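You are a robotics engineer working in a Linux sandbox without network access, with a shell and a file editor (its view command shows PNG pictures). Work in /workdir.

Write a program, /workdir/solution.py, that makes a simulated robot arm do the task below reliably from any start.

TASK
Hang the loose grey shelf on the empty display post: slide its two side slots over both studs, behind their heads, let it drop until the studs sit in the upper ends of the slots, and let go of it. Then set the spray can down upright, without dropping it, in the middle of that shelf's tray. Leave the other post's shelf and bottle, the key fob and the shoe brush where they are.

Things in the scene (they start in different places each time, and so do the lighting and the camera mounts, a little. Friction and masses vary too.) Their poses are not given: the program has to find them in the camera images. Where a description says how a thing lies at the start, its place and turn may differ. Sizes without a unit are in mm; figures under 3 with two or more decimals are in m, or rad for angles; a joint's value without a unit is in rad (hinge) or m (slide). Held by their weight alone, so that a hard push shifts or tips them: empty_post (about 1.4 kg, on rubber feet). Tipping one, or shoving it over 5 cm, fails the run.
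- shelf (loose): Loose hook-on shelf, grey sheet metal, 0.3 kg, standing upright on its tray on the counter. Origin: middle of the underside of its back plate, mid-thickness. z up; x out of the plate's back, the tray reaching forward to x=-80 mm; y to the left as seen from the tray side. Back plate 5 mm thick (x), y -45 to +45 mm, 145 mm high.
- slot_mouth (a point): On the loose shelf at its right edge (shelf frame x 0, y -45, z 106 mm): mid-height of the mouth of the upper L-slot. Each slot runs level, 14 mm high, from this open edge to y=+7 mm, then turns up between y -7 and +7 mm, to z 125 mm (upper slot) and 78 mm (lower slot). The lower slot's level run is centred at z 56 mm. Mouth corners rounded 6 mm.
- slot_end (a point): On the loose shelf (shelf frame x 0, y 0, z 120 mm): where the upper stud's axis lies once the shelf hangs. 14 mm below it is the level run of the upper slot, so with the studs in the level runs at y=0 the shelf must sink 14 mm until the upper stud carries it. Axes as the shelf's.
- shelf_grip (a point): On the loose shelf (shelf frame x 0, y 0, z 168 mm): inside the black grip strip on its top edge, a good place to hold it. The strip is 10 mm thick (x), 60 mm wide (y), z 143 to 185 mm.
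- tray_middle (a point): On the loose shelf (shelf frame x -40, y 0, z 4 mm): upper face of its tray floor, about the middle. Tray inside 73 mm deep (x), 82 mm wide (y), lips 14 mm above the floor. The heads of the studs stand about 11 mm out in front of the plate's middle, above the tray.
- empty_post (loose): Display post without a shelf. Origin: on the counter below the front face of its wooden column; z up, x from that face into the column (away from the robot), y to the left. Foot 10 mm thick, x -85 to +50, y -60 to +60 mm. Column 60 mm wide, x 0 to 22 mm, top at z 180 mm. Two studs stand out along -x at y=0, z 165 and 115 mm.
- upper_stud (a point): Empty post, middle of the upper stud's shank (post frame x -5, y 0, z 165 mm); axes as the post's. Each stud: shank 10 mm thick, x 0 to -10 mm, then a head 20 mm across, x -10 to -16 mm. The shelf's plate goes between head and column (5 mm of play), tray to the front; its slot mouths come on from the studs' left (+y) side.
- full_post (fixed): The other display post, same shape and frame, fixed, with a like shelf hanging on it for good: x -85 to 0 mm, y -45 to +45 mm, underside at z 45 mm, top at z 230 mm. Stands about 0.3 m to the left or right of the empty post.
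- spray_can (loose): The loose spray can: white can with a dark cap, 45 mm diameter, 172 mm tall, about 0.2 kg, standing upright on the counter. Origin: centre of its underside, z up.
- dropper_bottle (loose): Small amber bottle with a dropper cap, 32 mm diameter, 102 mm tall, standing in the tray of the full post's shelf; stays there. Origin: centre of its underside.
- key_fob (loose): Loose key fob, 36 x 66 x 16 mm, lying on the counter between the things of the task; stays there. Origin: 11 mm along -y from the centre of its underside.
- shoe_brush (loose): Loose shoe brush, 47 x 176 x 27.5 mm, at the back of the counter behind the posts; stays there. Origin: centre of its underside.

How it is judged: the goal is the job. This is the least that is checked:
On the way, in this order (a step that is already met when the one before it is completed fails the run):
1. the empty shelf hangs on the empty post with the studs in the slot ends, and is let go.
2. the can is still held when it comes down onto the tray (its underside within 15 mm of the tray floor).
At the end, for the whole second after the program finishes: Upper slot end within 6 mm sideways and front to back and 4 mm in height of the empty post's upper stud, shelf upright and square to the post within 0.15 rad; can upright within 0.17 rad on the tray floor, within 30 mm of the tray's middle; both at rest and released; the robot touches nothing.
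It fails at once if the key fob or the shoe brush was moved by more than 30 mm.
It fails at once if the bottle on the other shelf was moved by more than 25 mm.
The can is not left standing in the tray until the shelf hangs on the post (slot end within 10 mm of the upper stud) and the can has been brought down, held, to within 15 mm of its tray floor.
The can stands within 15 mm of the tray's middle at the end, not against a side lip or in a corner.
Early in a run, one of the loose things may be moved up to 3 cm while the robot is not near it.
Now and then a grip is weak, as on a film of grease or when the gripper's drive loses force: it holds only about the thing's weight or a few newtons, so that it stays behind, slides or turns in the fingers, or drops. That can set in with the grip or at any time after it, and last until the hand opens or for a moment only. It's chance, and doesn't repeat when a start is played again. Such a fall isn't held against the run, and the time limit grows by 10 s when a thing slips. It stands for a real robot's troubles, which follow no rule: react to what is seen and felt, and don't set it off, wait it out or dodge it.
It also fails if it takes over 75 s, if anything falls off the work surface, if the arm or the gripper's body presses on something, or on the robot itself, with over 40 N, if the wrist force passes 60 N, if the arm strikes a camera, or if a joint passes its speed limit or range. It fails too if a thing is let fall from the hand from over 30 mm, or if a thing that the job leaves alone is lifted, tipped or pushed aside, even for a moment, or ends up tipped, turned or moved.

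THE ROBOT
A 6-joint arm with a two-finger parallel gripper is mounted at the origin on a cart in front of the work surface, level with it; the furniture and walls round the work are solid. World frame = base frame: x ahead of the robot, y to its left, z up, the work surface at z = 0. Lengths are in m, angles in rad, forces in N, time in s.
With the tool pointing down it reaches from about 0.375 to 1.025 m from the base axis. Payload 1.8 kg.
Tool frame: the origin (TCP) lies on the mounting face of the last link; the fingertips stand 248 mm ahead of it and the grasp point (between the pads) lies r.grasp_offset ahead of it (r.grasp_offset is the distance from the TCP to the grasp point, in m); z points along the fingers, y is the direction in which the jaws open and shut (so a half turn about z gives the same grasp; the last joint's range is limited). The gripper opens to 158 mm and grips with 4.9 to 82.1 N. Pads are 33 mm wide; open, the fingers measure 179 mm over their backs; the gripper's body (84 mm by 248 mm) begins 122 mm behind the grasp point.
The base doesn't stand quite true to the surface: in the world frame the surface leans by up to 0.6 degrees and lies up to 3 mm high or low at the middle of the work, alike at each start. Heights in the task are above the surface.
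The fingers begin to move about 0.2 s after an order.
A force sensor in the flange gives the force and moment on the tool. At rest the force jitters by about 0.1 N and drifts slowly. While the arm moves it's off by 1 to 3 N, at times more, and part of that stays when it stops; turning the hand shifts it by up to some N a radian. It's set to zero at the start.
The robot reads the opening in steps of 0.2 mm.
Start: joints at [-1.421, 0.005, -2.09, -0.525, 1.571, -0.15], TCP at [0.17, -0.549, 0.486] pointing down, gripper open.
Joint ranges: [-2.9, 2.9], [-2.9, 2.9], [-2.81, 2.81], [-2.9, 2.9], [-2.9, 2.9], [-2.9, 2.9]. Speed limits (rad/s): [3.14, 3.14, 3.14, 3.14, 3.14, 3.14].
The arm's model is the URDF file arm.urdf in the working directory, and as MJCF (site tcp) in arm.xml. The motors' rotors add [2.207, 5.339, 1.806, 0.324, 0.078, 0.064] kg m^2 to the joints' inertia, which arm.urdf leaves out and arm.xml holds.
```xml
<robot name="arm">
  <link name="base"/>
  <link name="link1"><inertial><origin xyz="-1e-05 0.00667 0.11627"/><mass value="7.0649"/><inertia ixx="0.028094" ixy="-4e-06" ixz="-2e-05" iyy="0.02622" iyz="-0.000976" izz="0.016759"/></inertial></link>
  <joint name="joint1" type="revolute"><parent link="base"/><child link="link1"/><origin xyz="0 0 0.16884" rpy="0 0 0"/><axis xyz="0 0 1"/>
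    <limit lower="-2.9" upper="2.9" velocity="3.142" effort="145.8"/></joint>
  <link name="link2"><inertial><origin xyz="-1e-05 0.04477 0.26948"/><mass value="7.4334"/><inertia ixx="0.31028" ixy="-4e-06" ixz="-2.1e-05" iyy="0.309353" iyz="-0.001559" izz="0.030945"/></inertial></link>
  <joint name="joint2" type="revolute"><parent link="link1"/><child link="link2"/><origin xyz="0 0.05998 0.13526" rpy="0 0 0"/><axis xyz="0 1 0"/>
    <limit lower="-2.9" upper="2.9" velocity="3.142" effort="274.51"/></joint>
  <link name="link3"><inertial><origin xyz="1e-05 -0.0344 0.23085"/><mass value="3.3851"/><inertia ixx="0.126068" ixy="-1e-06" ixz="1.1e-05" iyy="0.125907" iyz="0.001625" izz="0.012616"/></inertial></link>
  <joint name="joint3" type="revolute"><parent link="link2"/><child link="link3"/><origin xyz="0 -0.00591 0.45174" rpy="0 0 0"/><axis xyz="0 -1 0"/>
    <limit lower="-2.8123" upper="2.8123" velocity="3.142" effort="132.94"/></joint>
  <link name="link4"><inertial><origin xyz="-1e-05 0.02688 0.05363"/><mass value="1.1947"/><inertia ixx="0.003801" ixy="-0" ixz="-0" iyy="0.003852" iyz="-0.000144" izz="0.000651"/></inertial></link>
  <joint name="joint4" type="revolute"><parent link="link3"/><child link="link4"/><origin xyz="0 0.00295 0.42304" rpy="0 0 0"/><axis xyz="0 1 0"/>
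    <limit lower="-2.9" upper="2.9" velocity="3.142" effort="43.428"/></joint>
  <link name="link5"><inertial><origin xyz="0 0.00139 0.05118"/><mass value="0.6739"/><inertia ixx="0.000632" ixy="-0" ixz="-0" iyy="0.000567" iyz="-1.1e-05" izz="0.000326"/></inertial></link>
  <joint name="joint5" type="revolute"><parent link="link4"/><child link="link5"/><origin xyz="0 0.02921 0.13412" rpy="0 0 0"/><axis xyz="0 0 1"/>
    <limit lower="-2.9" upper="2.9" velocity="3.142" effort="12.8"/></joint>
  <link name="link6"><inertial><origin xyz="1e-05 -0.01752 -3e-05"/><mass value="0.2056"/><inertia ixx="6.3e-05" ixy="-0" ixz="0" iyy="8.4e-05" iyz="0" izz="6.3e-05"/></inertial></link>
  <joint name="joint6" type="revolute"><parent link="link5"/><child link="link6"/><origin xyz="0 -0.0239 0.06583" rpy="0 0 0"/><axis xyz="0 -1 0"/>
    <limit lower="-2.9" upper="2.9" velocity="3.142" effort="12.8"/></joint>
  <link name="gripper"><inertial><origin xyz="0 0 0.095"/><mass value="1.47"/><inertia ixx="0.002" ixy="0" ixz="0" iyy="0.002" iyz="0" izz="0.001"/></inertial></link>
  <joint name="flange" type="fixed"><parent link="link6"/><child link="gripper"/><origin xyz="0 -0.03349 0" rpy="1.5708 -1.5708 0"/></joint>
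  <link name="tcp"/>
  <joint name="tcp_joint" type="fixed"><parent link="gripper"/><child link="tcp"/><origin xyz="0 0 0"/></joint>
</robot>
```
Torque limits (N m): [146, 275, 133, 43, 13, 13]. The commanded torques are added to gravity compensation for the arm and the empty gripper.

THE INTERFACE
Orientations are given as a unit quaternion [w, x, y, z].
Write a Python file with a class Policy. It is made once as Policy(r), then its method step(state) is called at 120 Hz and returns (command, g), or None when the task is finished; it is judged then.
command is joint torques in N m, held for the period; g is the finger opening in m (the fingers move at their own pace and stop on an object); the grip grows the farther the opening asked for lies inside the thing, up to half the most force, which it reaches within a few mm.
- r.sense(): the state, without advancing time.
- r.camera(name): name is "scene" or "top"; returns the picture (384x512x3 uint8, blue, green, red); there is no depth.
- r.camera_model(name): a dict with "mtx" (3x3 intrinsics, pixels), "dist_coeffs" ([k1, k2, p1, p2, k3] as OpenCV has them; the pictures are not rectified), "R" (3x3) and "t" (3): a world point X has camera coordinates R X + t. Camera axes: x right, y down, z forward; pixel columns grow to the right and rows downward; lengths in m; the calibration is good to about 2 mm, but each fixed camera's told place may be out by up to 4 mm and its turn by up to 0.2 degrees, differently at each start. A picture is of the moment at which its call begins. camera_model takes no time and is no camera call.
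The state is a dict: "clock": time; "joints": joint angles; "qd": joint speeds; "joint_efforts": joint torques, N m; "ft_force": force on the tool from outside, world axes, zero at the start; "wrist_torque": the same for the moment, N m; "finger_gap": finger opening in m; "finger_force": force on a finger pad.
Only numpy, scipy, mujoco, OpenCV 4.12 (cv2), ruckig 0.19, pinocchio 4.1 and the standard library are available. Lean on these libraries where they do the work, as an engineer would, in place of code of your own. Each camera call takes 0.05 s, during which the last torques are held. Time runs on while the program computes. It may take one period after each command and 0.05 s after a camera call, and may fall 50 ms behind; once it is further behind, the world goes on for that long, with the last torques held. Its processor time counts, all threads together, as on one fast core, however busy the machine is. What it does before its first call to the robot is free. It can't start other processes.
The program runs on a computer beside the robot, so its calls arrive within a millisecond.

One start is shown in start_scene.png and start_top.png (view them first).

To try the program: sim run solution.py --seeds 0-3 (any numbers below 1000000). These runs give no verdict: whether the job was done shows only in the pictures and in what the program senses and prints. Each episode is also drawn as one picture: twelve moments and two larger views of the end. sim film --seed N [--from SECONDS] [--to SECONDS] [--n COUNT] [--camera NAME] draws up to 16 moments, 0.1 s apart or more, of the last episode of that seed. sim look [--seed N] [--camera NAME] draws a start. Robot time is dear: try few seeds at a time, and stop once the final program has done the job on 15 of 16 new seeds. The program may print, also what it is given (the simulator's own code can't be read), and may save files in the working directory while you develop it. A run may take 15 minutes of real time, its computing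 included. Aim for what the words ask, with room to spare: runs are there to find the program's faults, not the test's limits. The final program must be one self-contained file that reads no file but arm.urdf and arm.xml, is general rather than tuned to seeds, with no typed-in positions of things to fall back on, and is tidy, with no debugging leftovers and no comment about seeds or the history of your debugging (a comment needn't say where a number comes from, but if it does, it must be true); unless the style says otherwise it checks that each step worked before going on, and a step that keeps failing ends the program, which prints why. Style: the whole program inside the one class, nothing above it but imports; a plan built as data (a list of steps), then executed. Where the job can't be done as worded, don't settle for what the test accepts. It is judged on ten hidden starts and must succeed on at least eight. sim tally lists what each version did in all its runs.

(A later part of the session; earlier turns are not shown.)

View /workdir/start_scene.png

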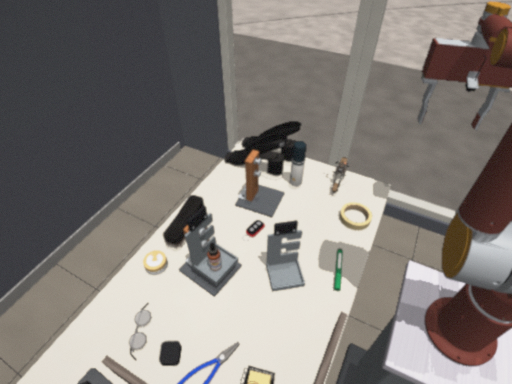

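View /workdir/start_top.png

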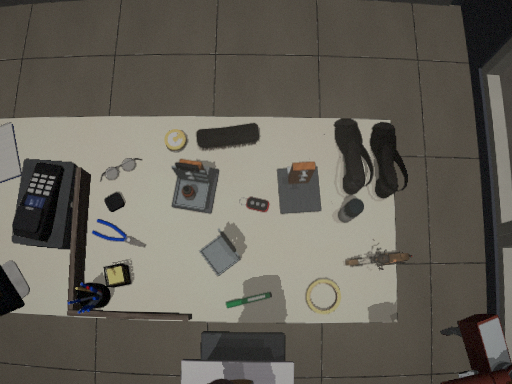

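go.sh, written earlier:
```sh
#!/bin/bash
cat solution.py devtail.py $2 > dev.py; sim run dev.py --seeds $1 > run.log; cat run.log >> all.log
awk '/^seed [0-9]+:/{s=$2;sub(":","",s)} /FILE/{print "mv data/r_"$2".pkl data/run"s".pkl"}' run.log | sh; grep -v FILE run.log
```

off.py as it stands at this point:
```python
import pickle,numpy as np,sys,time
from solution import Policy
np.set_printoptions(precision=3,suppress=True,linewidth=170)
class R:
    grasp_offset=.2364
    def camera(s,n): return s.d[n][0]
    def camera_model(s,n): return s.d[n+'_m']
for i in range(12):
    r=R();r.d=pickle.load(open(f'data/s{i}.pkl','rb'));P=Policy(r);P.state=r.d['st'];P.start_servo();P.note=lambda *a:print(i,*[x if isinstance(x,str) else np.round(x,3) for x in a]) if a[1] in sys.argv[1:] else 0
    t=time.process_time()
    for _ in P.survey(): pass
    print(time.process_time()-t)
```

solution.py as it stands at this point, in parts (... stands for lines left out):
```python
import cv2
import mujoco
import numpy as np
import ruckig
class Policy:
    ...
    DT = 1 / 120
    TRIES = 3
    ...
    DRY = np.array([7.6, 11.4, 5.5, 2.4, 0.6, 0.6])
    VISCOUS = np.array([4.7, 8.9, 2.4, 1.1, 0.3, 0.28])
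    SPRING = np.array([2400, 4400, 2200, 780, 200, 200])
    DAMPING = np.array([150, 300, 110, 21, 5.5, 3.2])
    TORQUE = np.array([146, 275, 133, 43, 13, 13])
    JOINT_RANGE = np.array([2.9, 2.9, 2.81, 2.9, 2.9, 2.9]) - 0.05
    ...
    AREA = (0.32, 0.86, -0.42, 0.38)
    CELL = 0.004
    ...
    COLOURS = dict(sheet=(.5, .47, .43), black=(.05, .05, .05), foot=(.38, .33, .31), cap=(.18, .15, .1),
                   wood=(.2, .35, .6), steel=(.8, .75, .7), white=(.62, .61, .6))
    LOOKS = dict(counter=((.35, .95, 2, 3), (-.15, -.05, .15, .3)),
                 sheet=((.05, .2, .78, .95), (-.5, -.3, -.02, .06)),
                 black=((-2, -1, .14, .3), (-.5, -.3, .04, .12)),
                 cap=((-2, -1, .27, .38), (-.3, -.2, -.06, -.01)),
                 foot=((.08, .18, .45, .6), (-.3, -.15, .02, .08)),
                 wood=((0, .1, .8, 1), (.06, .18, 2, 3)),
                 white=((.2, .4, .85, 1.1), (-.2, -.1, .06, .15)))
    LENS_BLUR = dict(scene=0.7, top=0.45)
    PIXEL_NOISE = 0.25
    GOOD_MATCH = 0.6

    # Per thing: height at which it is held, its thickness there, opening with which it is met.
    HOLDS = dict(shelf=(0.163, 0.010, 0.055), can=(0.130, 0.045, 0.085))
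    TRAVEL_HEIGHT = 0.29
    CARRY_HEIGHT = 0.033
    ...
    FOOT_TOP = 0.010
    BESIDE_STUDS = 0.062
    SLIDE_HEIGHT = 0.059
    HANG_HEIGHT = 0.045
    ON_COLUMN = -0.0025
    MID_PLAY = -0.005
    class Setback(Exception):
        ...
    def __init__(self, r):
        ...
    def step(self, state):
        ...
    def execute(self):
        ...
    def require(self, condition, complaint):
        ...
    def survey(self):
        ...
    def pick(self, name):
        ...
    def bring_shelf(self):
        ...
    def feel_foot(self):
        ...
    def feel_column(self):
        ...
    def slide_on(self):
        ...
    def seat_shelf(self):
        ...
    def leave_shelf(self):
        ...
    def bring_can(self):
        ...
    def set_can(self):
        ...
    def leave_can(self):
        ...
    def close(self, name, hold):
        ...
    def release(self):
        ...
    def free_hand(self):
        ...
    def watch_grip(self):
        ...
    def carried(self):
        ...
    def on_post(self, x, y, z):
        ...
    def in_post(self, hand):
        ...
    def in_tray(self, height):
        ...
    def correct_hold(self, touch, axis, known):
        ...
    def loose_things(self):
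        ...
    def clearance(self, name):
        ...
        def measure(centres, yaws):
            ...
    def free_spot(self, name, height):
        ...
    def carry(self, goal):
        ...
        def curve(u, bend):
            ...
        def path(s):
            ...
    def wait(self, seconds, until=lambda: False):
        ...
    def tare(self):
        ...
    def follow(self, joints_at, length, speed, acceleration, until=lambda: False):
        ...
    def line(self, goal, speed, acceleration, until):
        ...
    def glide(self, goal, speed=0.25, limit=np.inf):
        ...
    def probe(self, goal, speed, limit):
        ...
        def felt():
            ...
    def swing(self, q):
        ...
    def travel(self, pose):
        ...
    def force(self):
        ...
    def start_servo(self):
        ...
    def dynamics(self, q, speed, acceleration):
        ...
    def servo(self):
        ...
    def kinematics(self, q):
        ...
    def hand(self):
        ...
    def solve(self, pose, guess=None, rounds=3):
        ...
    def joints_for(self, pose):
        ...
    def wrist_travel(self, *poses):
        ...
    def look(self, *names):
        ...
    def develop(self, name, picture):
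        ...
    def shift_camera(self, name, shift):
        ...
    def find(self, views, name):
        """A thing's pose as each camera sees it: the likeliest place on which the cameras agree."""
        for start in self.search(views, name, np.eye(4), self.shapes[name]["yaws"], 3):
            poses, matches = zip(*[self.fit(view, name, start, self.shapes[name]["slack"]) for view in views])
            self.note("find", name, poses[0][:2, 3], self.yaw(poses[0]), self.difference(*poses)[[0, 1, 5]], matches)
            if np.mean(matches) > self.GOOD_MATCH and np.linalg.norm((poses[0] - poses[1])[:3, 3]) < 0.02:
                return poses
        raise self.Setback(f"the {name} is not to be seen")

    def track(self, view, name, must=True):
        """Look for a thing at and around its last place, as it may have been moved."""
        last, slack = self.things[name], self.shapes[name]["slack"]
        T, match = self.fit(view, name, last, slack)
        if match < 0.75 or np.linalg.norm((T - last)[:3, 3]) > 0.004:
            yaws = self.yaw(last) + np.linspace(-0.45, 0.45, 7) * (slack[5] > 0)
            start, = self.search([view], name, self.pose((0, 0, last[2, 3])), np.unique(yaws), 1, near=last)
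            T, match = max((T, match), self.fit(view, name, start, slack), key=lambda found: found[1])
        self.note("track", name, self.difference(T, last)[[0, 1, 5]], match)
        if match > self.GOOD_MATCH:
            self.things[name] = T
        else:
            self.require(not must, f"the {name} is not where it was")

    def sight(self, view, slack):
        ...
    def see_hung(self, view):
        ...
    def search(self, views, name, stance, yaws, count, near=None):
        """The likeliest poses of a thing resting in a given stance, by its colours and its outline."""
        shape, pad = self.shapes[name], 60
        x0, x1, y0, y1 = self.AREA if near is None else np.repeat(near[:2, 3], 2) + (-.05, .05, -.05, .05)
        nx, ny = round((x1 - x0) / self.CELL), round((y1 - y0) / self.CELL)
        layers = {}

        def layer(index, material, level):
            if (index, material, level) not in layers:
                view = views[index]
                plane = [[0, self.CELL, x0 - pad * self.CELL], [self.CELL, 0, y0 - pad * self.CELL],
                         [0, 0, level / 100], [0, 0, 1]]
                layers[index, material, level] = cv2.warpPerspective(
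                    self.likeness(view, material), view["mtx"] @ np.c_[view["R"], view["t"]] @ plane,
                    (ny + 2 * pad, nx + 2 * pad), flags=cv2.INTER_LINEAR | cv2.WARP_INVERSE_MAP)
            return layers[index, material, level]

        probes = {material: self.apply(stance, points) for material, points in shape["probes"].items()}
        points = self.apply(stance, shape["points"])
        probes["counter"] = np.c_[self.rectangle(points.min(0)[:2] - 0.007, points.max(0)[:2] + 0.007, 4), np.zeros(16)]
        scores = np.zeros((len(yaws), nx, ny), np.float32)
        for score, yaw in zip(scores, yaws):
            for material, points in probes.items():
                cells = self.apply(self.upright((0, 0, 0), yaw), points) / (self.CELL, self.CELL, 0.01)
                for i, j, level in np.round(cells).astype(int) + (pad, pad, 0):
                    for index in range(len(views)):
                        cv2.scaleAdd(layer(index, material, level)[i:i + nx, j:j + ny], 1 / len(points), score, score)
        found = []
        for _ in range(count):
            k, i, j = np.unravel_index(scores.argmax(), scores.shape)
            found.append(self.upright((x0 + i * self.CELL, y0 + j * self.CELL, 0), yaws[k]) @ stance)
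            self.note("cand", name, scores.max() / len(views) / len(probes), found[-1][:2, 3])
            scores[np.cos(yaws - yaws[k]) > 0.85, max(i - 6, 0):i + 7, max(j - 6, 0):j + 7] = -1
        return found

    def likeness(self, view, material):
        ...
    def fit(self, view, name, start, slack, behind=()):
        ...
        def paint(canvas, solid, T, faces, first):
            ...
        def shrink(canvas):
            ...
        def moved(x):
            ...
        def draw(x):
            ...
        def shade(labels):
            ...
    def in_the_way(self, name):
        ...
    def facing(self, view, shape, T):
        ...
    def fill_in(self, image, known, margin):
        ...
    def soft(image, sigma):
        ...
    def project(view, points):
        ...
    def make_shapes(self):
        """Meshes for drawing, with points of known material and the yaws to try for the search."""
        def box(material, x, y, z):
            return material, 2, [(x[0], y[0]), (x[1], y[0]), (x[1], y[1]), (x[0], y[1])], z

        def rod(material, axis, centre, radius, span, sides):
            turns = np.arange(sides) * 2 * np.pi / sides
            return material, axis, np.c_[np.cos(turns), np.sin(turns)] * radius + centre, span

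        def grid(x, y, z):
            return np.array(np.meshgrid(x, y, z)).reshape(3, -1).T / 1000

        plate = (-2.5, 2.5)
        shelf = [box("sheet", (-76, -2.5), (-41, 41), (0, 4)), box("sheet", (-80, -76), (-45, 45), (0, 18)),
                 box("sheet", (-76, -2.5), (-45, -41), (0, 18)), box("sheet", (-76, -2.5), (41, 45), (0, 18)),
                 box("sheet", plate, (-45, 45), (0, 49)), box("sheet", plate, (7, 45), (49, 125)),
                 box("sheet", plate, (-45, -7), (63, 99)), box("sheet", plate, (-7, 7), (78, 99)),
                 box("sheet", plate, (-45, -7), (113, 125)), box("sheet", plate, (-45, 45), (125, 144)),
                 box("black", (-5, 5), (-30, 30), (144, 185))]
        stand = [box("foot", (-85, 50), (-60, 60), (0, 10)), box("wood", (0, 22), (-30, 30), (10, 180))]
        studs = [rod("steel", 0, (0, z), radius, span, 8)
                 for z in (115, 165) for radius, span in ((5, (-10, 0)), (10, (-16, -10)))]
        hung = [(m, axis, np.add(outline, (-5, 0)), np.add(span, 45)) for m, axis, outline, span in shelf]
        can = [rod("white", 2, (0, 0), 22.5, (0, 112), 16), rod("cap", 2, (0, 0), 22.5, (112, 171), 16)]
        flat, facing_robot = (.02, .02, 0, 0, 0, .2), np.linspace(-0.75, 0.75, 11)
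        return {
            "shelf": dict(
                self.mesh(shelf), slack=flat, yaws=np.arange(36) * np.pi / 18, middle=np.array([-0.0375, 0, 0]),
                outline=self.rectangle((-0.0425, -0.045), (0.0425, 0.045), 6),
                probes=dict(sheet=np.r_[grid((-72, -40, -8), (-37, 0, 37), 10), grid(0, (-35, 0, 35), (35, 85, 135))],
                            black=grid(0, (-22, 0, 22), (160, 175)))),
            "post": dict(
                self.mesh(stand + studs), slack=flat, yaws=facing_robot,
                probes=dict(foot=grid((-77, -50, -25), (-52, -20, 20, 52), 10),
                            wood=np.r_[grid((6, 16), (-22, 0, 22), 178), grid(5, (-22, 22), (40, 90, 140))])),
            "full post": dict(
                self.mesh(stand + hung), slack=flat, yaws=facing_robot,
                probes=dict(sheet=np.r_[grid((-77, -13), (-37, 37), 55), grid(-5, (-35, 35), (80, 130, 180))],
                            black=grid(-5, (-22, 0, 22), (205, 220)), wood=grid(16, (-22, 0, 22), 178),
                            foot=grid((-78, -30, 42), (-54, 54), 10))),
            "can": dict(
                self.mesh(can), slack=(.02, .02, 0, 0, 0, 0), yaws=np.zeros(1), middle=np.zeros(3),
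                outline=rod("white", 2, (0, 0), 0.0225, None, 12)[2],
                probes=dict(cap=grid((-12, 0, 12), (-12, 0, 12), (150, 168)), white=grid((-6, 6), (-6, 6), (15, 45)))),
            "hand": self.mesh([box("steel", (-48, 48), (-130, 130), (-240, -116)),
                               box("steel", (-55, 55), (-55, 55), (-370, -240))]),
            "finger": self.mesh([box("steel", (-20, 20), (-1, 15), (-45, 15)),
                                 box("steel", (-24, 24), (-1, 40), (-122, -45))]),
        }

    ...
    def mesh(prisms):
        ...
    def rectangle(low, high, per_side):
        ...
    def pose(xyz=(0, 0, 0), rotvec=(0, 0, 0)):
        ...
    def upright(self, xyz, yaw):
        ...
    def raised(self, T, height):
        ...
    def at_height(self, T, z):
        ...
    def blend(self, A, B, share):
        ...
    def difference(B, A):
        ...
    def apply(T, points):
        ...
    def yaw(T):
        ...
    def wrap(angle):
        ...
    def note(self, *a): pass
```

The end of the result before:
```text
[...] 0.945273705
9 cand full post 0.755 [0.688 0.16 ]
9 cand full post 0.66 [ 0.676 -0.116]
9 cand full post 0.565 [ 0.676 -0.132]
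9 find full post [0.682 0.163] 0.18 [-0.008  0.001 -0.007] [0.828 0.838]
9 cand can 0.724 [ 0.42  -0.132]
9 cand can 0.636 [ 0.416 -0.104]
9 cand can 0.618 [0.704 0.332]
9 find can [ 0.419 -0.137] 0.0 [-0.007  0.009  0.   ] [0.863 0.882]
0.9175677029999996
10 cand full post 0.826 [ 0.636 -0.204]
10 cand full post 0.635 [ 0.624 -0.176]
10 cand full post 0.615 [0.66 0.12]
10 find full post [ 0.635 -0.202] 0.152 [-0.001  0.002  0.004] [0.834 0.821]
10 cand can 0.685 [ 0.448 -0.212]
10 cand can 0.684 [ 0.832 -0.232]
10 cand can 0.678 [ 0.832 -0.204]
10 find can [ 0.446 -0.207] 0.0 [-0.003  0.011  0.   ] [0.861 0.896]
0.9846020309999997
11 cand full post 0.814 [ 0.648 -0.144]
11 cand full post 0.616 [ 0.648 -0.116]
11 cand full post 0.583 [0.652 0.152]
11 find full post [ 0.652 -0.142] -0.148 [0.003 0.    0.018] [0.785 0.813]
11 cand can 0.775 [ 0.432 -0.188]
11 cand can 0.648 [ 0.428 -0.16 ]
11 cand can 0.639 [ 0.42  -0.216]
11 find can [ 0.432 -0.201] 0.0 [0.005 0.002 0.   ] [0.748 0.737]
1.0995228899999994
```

```bash
cd /workdir; python - <<'E'
s=open('solution.py').read()
old=s[s.index("            for material, points in probes.items():\n                cells"):s.index("        found = []\n")]
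new='''            for material, points in probes.items():
                cells = self.apply(self.upright((0, 0, 0), yaw), points) / (self.CELL, self.CELL, 0.01)
                cells = np.round(cells).astype(int) + (pad, pad, 0)
                for index in range(len(views)):
                    total = np.zeros_like(score)
                    for i, j, level in cells:
                        total += layer(index, material, level)[i:i + nx, j:j + ny]
                    score += np.log(0.15 + total / len(cells))
'''
s=s.replace(old,new).replace("max(j - 6, 0):j + 7] = -1","max(j - 6, 0):j + 7] = -np.inf")
s=s.replace("probes=dict(cap=grid((-12, 0, 12), (-12, 0, 12), (150, 168)), white=grid((-6, 6), (-6, 6), (15, 45)))),",
"probes=dict(cap=grid((-10, 0, 10), (-10, 0, 10), 168), dark=grid((-13, 13), (-13, 13), (130, 165)),\n                            light=grid((-13, 13), (-13, 13), (15, 45, 75)))),".replace(",\n                            light=grid((-13, 13), (-13, 13), (15, 45, 75))",""))
s=s.replace("white=((.2, .4, .85, 1.1), (-.2, -.1, .06, .15)))","dark=((-2, -1, .3, .45), (-.5, -.3, .02, .08)))")
open('solution.py','w').write(s)
E
OPENBLAS_NUM_THREADS=1 python off.py can shelf post | grep cand | awk '{k=$1" "$3; a[k]=a[k]" "$4} END{for(k in a) print k,a[k]}' | sort -k2,2 -k1n
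cat > tc.py <<'E'
import pickle,numpy as np,cv2
from solution import Policy
np.set_printoptions(precision=3,suppress=True,linewidth=170)
class R:
    grasp_offset=.2364
    def camera(s,n): return s.d[n][0]
    def camera_model(s,n): return s.d[n+'_m']
Ps=[]
for i in range(12):
    r=R();r.d=pickle.load(open(f'data/s{i}.pkl','rb'));P=Policy(r);P.state=r.d['st'];P.start_servo()
    for _ in P.survey(): pass
    Ps.append((P,[P.develop(n,r.camera(n)) for n in('scene','top')]))
def rod(material, axis, centre, radius, span, sides):
    turns = np.arange(sides) * 2 * np.pi / sides
    return material, axis, np.c_[np.cos(turns), np.sin(turns)] * radius + centre, span
for a,b,rr in ((112,171,22.5),(112,168,22.5),(112,165,22.5),(118,168,22.5),(106,168,22.5),(100,168,22.5),(112,168,21.5),(106,165,21.5)):
    O=[];T=[]
    for P,V in Ps:
        P.shapes['can'].update(P.mesh([rod("white",2,(0,0),22.5,(0,a),16),rod("cap",2,(0,0),rr,(a,b),16)]))
        F=[P.fit(v,'can',P.things['can'],(.02,.02,0,0,0,0)) for v in V[::-1]]
        T.append(np.hstack([cv2.resize(np.clip(x*220+15,0,255).astype(np.uint8),(180,330),interpolation=cv2.INTER_NEAREST) for x in P.dbg]))
        O.append(np.r_[1e3*(F[1][0]-F[0][0])[:2,3],F[1][1],F[0][1]])
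    print(a,b,rr,np.mean(O,0),np.std(O,0))
    if (a,b)==(112,171): cv2.imwrite('f.png',np.vstack([np.hstack(T[i:i+4]) for i in(0,4,8)]))
E
OPENBLAS_NUM_THREADS=1 python tc.py
```

View /workdir/f.png

```text
0 can  0.029 -0.409 -0.442
1 can  -0.055 -0.456 -0.468
2 can  -0.007 -0.444 -0.508
3 can  0.027 -0.207 -0.559
4 can  0.009 -0.368 -0.457
5 can  -0.025 -0.399 -0.443
6 can  0.016 -0.303 -0.39
7 can  0.013 -0.482 -0.493
8 can  0.019 -0.377 -0.496
9 can  -0.023 -0.397 -0.525
10 can  -0.036 -0.47 -0.521
11 can  0.017 -0.239 -0.4
0 post  0.005 -0.159 -0.274
1 post  0.012 -0.136 -0.142
2 post  -0.026 -0.173 -0.215
3 post  0.025 -0.133 -0.159
4 post  0.021 -0.154 -0.241
5 post  -0.04 -0.155 -0.184
6 post  -0.012 -0.169 -0.181
7 post  -0.028 -0.201 -0.209
8 post  0.018 -0.18 -0.185
9 post  0.003 -0.146 -0.19
10 post  0.015 -0.148 -0.158
11 post  0.009 -0.171 -0.256
0 shelf  -0.134 -0.184 -0.208
1 shelf  -0.073 -0.209 -0.234
2 shelf  -0.061 -0.161 -0.208
3 shelf  -0.088 -0.1 -0.214
4 shelf  -0.0 -0.183 -0.195
5 shelf  -0.064 -0.171 -0.179
6 shelf  -0.053 -0.183 -0.188
7 shelf  -0.038 -0.141 -0.197
8 shelf  -0.02 -0.148 -0.151
9 shelf  -0.089 -0.197 -0.2
10 shelf  -0.122 -0.184 -0.193
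11 shelf  -0.047 -0.178 -0.212
112 171 22.5 [-0.127  4.833  0.852  0.887] [0.79  2.986 0.039 0.019]
112 168 22.5 [0.059 2.95  0.863 0.892] [0.596 1.794 0.038 0.017]
112 165 22.5 [0.364 0.865 0.872 0.897] [0.537 1.434 0.037 0.015]
118 168 22.5 [-0.151  4.39   0.858  0.895] [0.667 1.361 0.039 0.016]
106 168 22.5 [0.245 2.022 0.863 0.89 ] [0.728 2.326 0.04  0.019]
100 168 22.5 [0.565 0.325 0.851 0.888] [0.82  2.549 0.044 0.02 ]
112 168 21.5 [-0.283  3.181  0.88   0.916] [0.402 1.389 0.036 0.012]
106 165 21.5 [0.111 0.471 0.888 0.917] [0.367 1.576 0.037 0.011]
```

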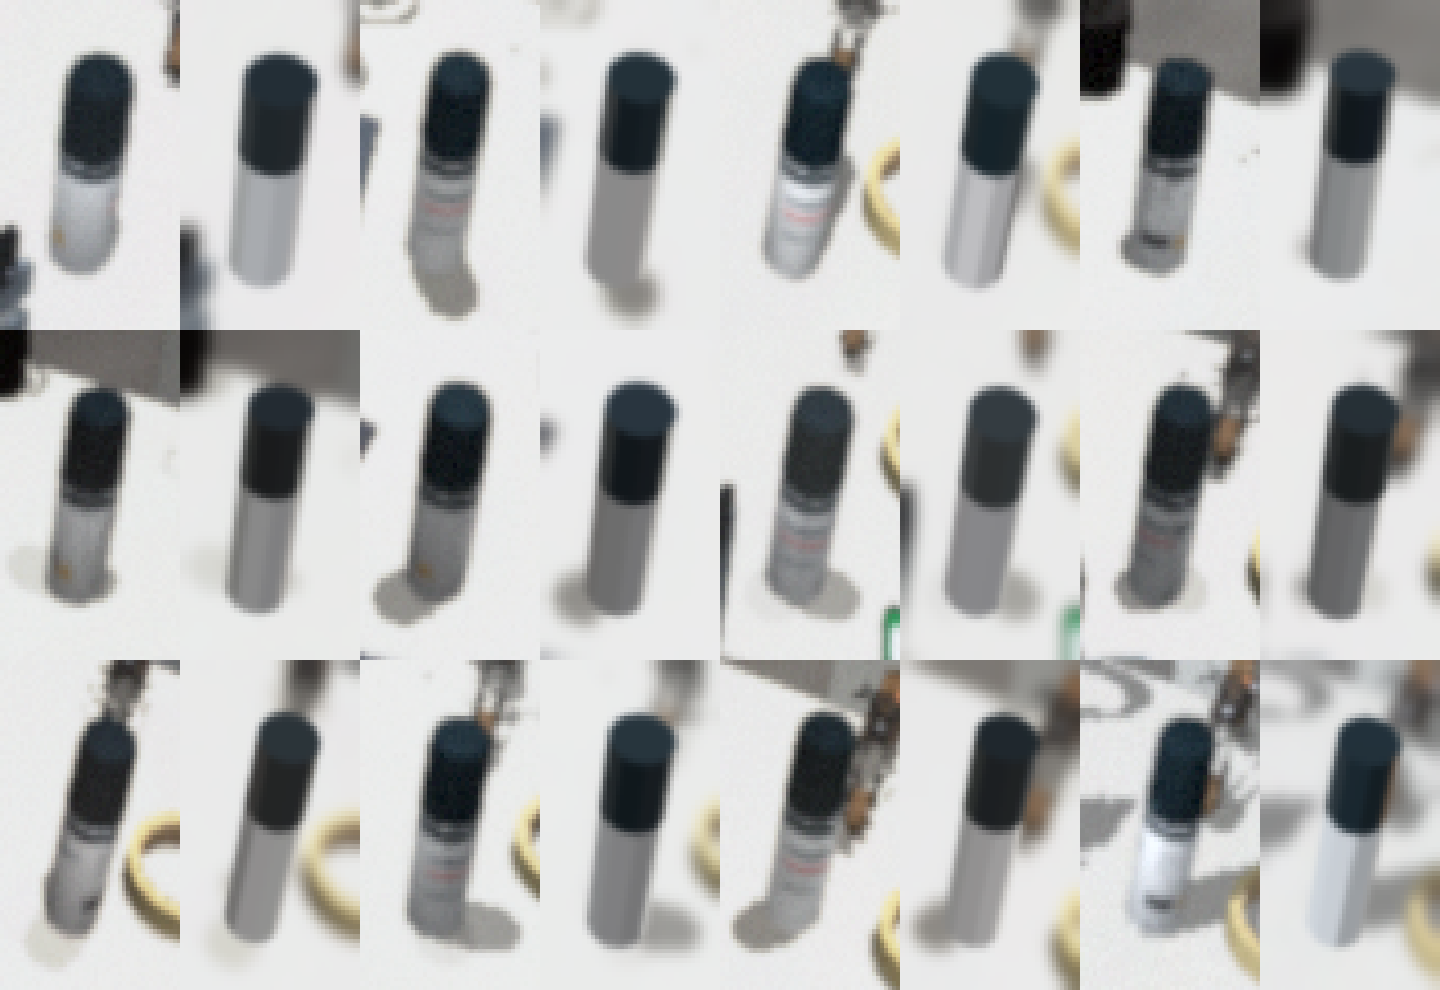

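```bash
cd /workdir; python - <<'E'
s=open('solution.py').read()
s=s.replace('''can = [rod("white", 2, (0, 0), 22.5, (0, 112), 16), rod("cap", 2, (0, 0), 22.5, (112, 171), 16)]''',
'''can = [rod("white", 2, (0, 0), 22, (0, 96), 16), rod("foot", 2, (0, 0), 22, (96, 109), 16),
               rod("cap", 2, (0, 0), 21.5, (109, 166), 16)]''')
old=s[s.index("        for start in self.search(views, name, np.eye(4)"):s.index("    def track(")]
new='''        best, found = self.GOOD_MATCH, None
        for start in self.search(views, name, np.eye(4), self.shapes[name]["yaws"], 3):
            poses, matches = zip(*[self.fit(view, name, start, self.shapes[name]["slack"]) for view in views])
            self.note("find", name, poses[0][:2, 3], self.yaw(poses[0]), self.difference(*poses)[[0, 1, 5]], matches)
            if np.mean(matches) > best and np.linalg.norm((poses[0] - poses[1])[:3, 3]) < 0.022:
                best, found = np.mean(matches), poses
        self.require(found, f"the {name} is not to be seen")
        return found

'''
s=s.replace(old,new)
s=s.replace('''        found = []
        for _ in range(count):
''','''        found, rival = [], scores.max() - 0.1 * len(views) * len(probes)
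        while len(found) < count and scores.max() > rival:
''')
open('solution.py','w').write(s)
E
OPENBLAS_NUM_THREADS=1 python off.py can shelf | grep find; ./go.sh 0-1
```

```text
0 find shelf [0.469 0.042] -0.407 [-0.006  0.001  0.014] [0.89  0.787]
0 find shelf [ 0.442 -0.103] 2.815 [ 0.004  0.017 -0.235] [0.303 0.037]
0 find shelf [0.47  0.042] 2.702 [-0.005  0.002 -0.061] [0.724 0.549]
0 find can [ 0.447 -0.125] 0.0 [-0.007  0.003  0.   ] [0.905 0.915]
1 find shelf [0.443 0.159] -3.045 [ 0.004 -0.002  0.028] [0.857 0.851]
1 find can [ 0.491 -0.155] 0.0 [0.004 0.003 0.   ] [0.917 0.923]
2 find shelf [0.469 0.032] 0.12 [-0.004  0.011  0.044] [0.817 0.767]
2 find shelf [0.469 0.036] -3.046 [-0.004  0.015 -0.012] [0.574 0.613]
2 find can [ 0.417 -0.149] 0.0 [-0.004  0.008  0.   ] [0.862 0.907]
3 find shelf [0.489 0.107] 1.189 [ 0.003  0.005 -0.001] [0.873 0.837]
3 find shelf [0.486 0.107] -1.937 [0.    0.005 0.027] [0.614 0.675]
3 find can [ 0.529 -0.26 ] 0.0 [0.002 0.003 0.   ] [0.9   0.896]
4 find shelf [0.439 0.18 ] 3.02 [ 0.003 -0.001  0.008] [0.832 0.745]
4 find can [ 0.507 -0.234] 0.0 [ 0.005 -0.002  0.   ] [0.901 0.915]
5 find shelf [0.506 0.05 ] 0.144 [0.005 0.002 0.023] [0.874 0.866]
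5 find can [ 0.462 -0.087] 0.0 [0.005 0.002 0.   ] [0.925 0.915]
6 find shelf [0.461 0.024] 3.098 [0.002 0.001 0.018] [0.863 0.815]
6 find can [ 0.42  -0.094] 0.0 [0.003 0.004 0.   ] [0.929 0.936]
7 find shelf [ 0.467 -0.027] 0.53 [-0.003  0.003 -0.031] [0.842 0.81 ]
7 find can [ 0.439 -0.177] 0.0 [-0.004  0.004  0.   ] [0.921 0.832]
8 find shelf [0.394 0.217] 2.186 [ 0.004  0.003 -0.004] [0.903 0.797]
8 find can [ 0.412 -0.171] 0.0 [0.004 0.002 0.   ] [0.89 0.93]
9 find shelf [0.474 0.111] -2.964 [-0.008  0.002  0.028] [0.83  0.815]
9 find can [ 0.42  -0.144] 0.0 [-0.008  0.004  0.   ] [0.907 0.92 ]
10 find shelf [0.412 0.213] 1.84 [-0.001  0.001 -0.019] [0.898 0.898]
10 find shelf [0.41  0.215] -1.222 [-0.002  0.005  0.081] [0.643 0.626]
10 find shelf [ 0.643 -0.242] 0.255 [ 0.005 -0.029  0.032] [0.582 0.504]
10 find can [ 0.449 -0.215] 0.0 [-0.002  0.005  0.   ] [0.89 0.93]
11 find shelf [0.439 0.141] 2.57 [0.002 0.003 0.003] [0.883 0.806]
11 find can [ 0.434 -0.209] 0.0 [0.002 0.002 0.   ] [0.797 0.914]
seed 0: ran (18.61 s, 2.02 s of it while the program computed)
  peaks (forces smoothed over 0.04 s; joint_speed as a share of its limit): {'wrist_N': 4.73, 'joint_speed': 0.37}
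  printed:
    0.12 find post [0.6675 0.0881] -0.2161 [-0.0075  0.0025  0.0051] [0.9179 0.9057]
    0.12 find full post [ 0.6725 -0.1938] 0.089 [-0.0087  0.0002 -0.0026] [0.7823 0.7825]
    0.12 find shelf [0.4687 0.0423] -0.4061 [-0.0066  0.001   0.0112] [0.8903 0.7854]
    0.12 find shelf [ 0.4422 -0.1032] 2.8154 [ 0.0037  0.0176 -0.2303] [0.2996 0.0343]
    0.12 find shelf [0.4701 0.0419] 2.6993 [-0.0046  0.0023 -0.065 ] [0.7245 0.546 ]
    0.12 find can [ 0.447  -0.1251] 0.0 [-0.0073  0.0026  0.    ] [0.9048 0.9172]
    3.08 track post [-0.0003  0.0007  0.0034] 0.9158
    3.08 track shelf [ 0.0001 -0.0006  0.0051] 0.8283
    3.08 track can [ 0.001 -0.002  0.   ] 0.8437
    6.0 s: could not pick up the shelf: the shelf slipped from the fingers
    9.42 find post [0.6708 0.0875] -0.2139 [-0.0005  0.0009  0.0077] [0.9181 0.9057]
    9.42 find full post [ 0.6762 -0.1944] 0.0902 [-0.0015 -0.0013 -0.0006] [0.7825 0.7829]
    9.42 find shelf [0.4771 0.0564] -0.3976 [ 0.0008 -0.0005  0.0123] [0.8916 0.7792]
    9.42 find can [ 0.4507 -0.126 ] 0.0 [0.    0.001 0.   ] [0.905  0.9169]
    12.15 track post [0.0001 0.0005 0.0036] 0.9165
    12.15 track shelf [ 0.0001 -0.0007  0.0042] 0.8297
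    12.15 track can [ 0.0013 -0.0014  0.    ] 0.8268
    15.42 weight 4.2333 0.0098 41.0153
    15.42 carry 0.0703 -0.0403 0 0.1855
    17.05 track post [-0.0009 -0.0038 -0.0006] 0.9142
    17.05 sight [-0.0005  0.0032 -0.0031  0.0596  0.0019  0.0015] 0.5704
    17.1 s: could not bring the shelf to the post: the shelf has shifted in the fingers
    Stopping: could not free the hand: still holding
seed 1: ran (19.02 s, 1.23 s of it while the program computed)
  peaks (forces smoothed over 0.04 s; joint_speed as a share of its limit): {'wrist_N': 4.13, 'joint_speed': 0.37}
  printed:
    0.12 find post [ 0.6435 -0.1754] 0.1993 [0.0022 0.0035 0.0022] [0.8331 0.8921]
    0.12 find full post [0.6532 0.1673] -0.0286 [0.0037 0.0007 0.0062] [0.8195 0.7957]
    0.12 find shelf [0.4426 0.1591] -3.045 [ 0.0042 -0.0023  0.0282] [0.8571 0.8508]
    0.12 find can [ 0.4914 -0.1548] 0.0 [0.0037 0.0029 0.    ] [0.9175 0.9209]
    3.16 track post [0. 0. 0.] 0.0
    3.16 track shelf [ 0.0004 -0.002   0.0136] 0.8456
    3.16 track can [0. 0. 0.] 0.0
    6.63 weight 3.1192 0.0098 40.9553
    6.63 carry 0.0 0.03 0.22 -3.0399
    12.51 track post [-0.0037  0.0017 -0.0535] 0.7538
    12.51 sight [ 0.0023  0.0026 -0.0059 -0.0237 -0.0038  0.0205] 0.6771
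    15.88 touch 2 -0.0058
    17.60 sight [-0.0029  0.0191 -0.0001  0.0169  0.0024  0.0011] 0.567
    17.6 s: could not feel for the column: the shelf has shifted in the fingers
    Stopping: could not free the hand: still holding
seed 0 drawn, picture: /workdir/pics/film_16_0.png
seed 1 drawn, picture: /workdir/pics/film_16_1.png
2 run
```

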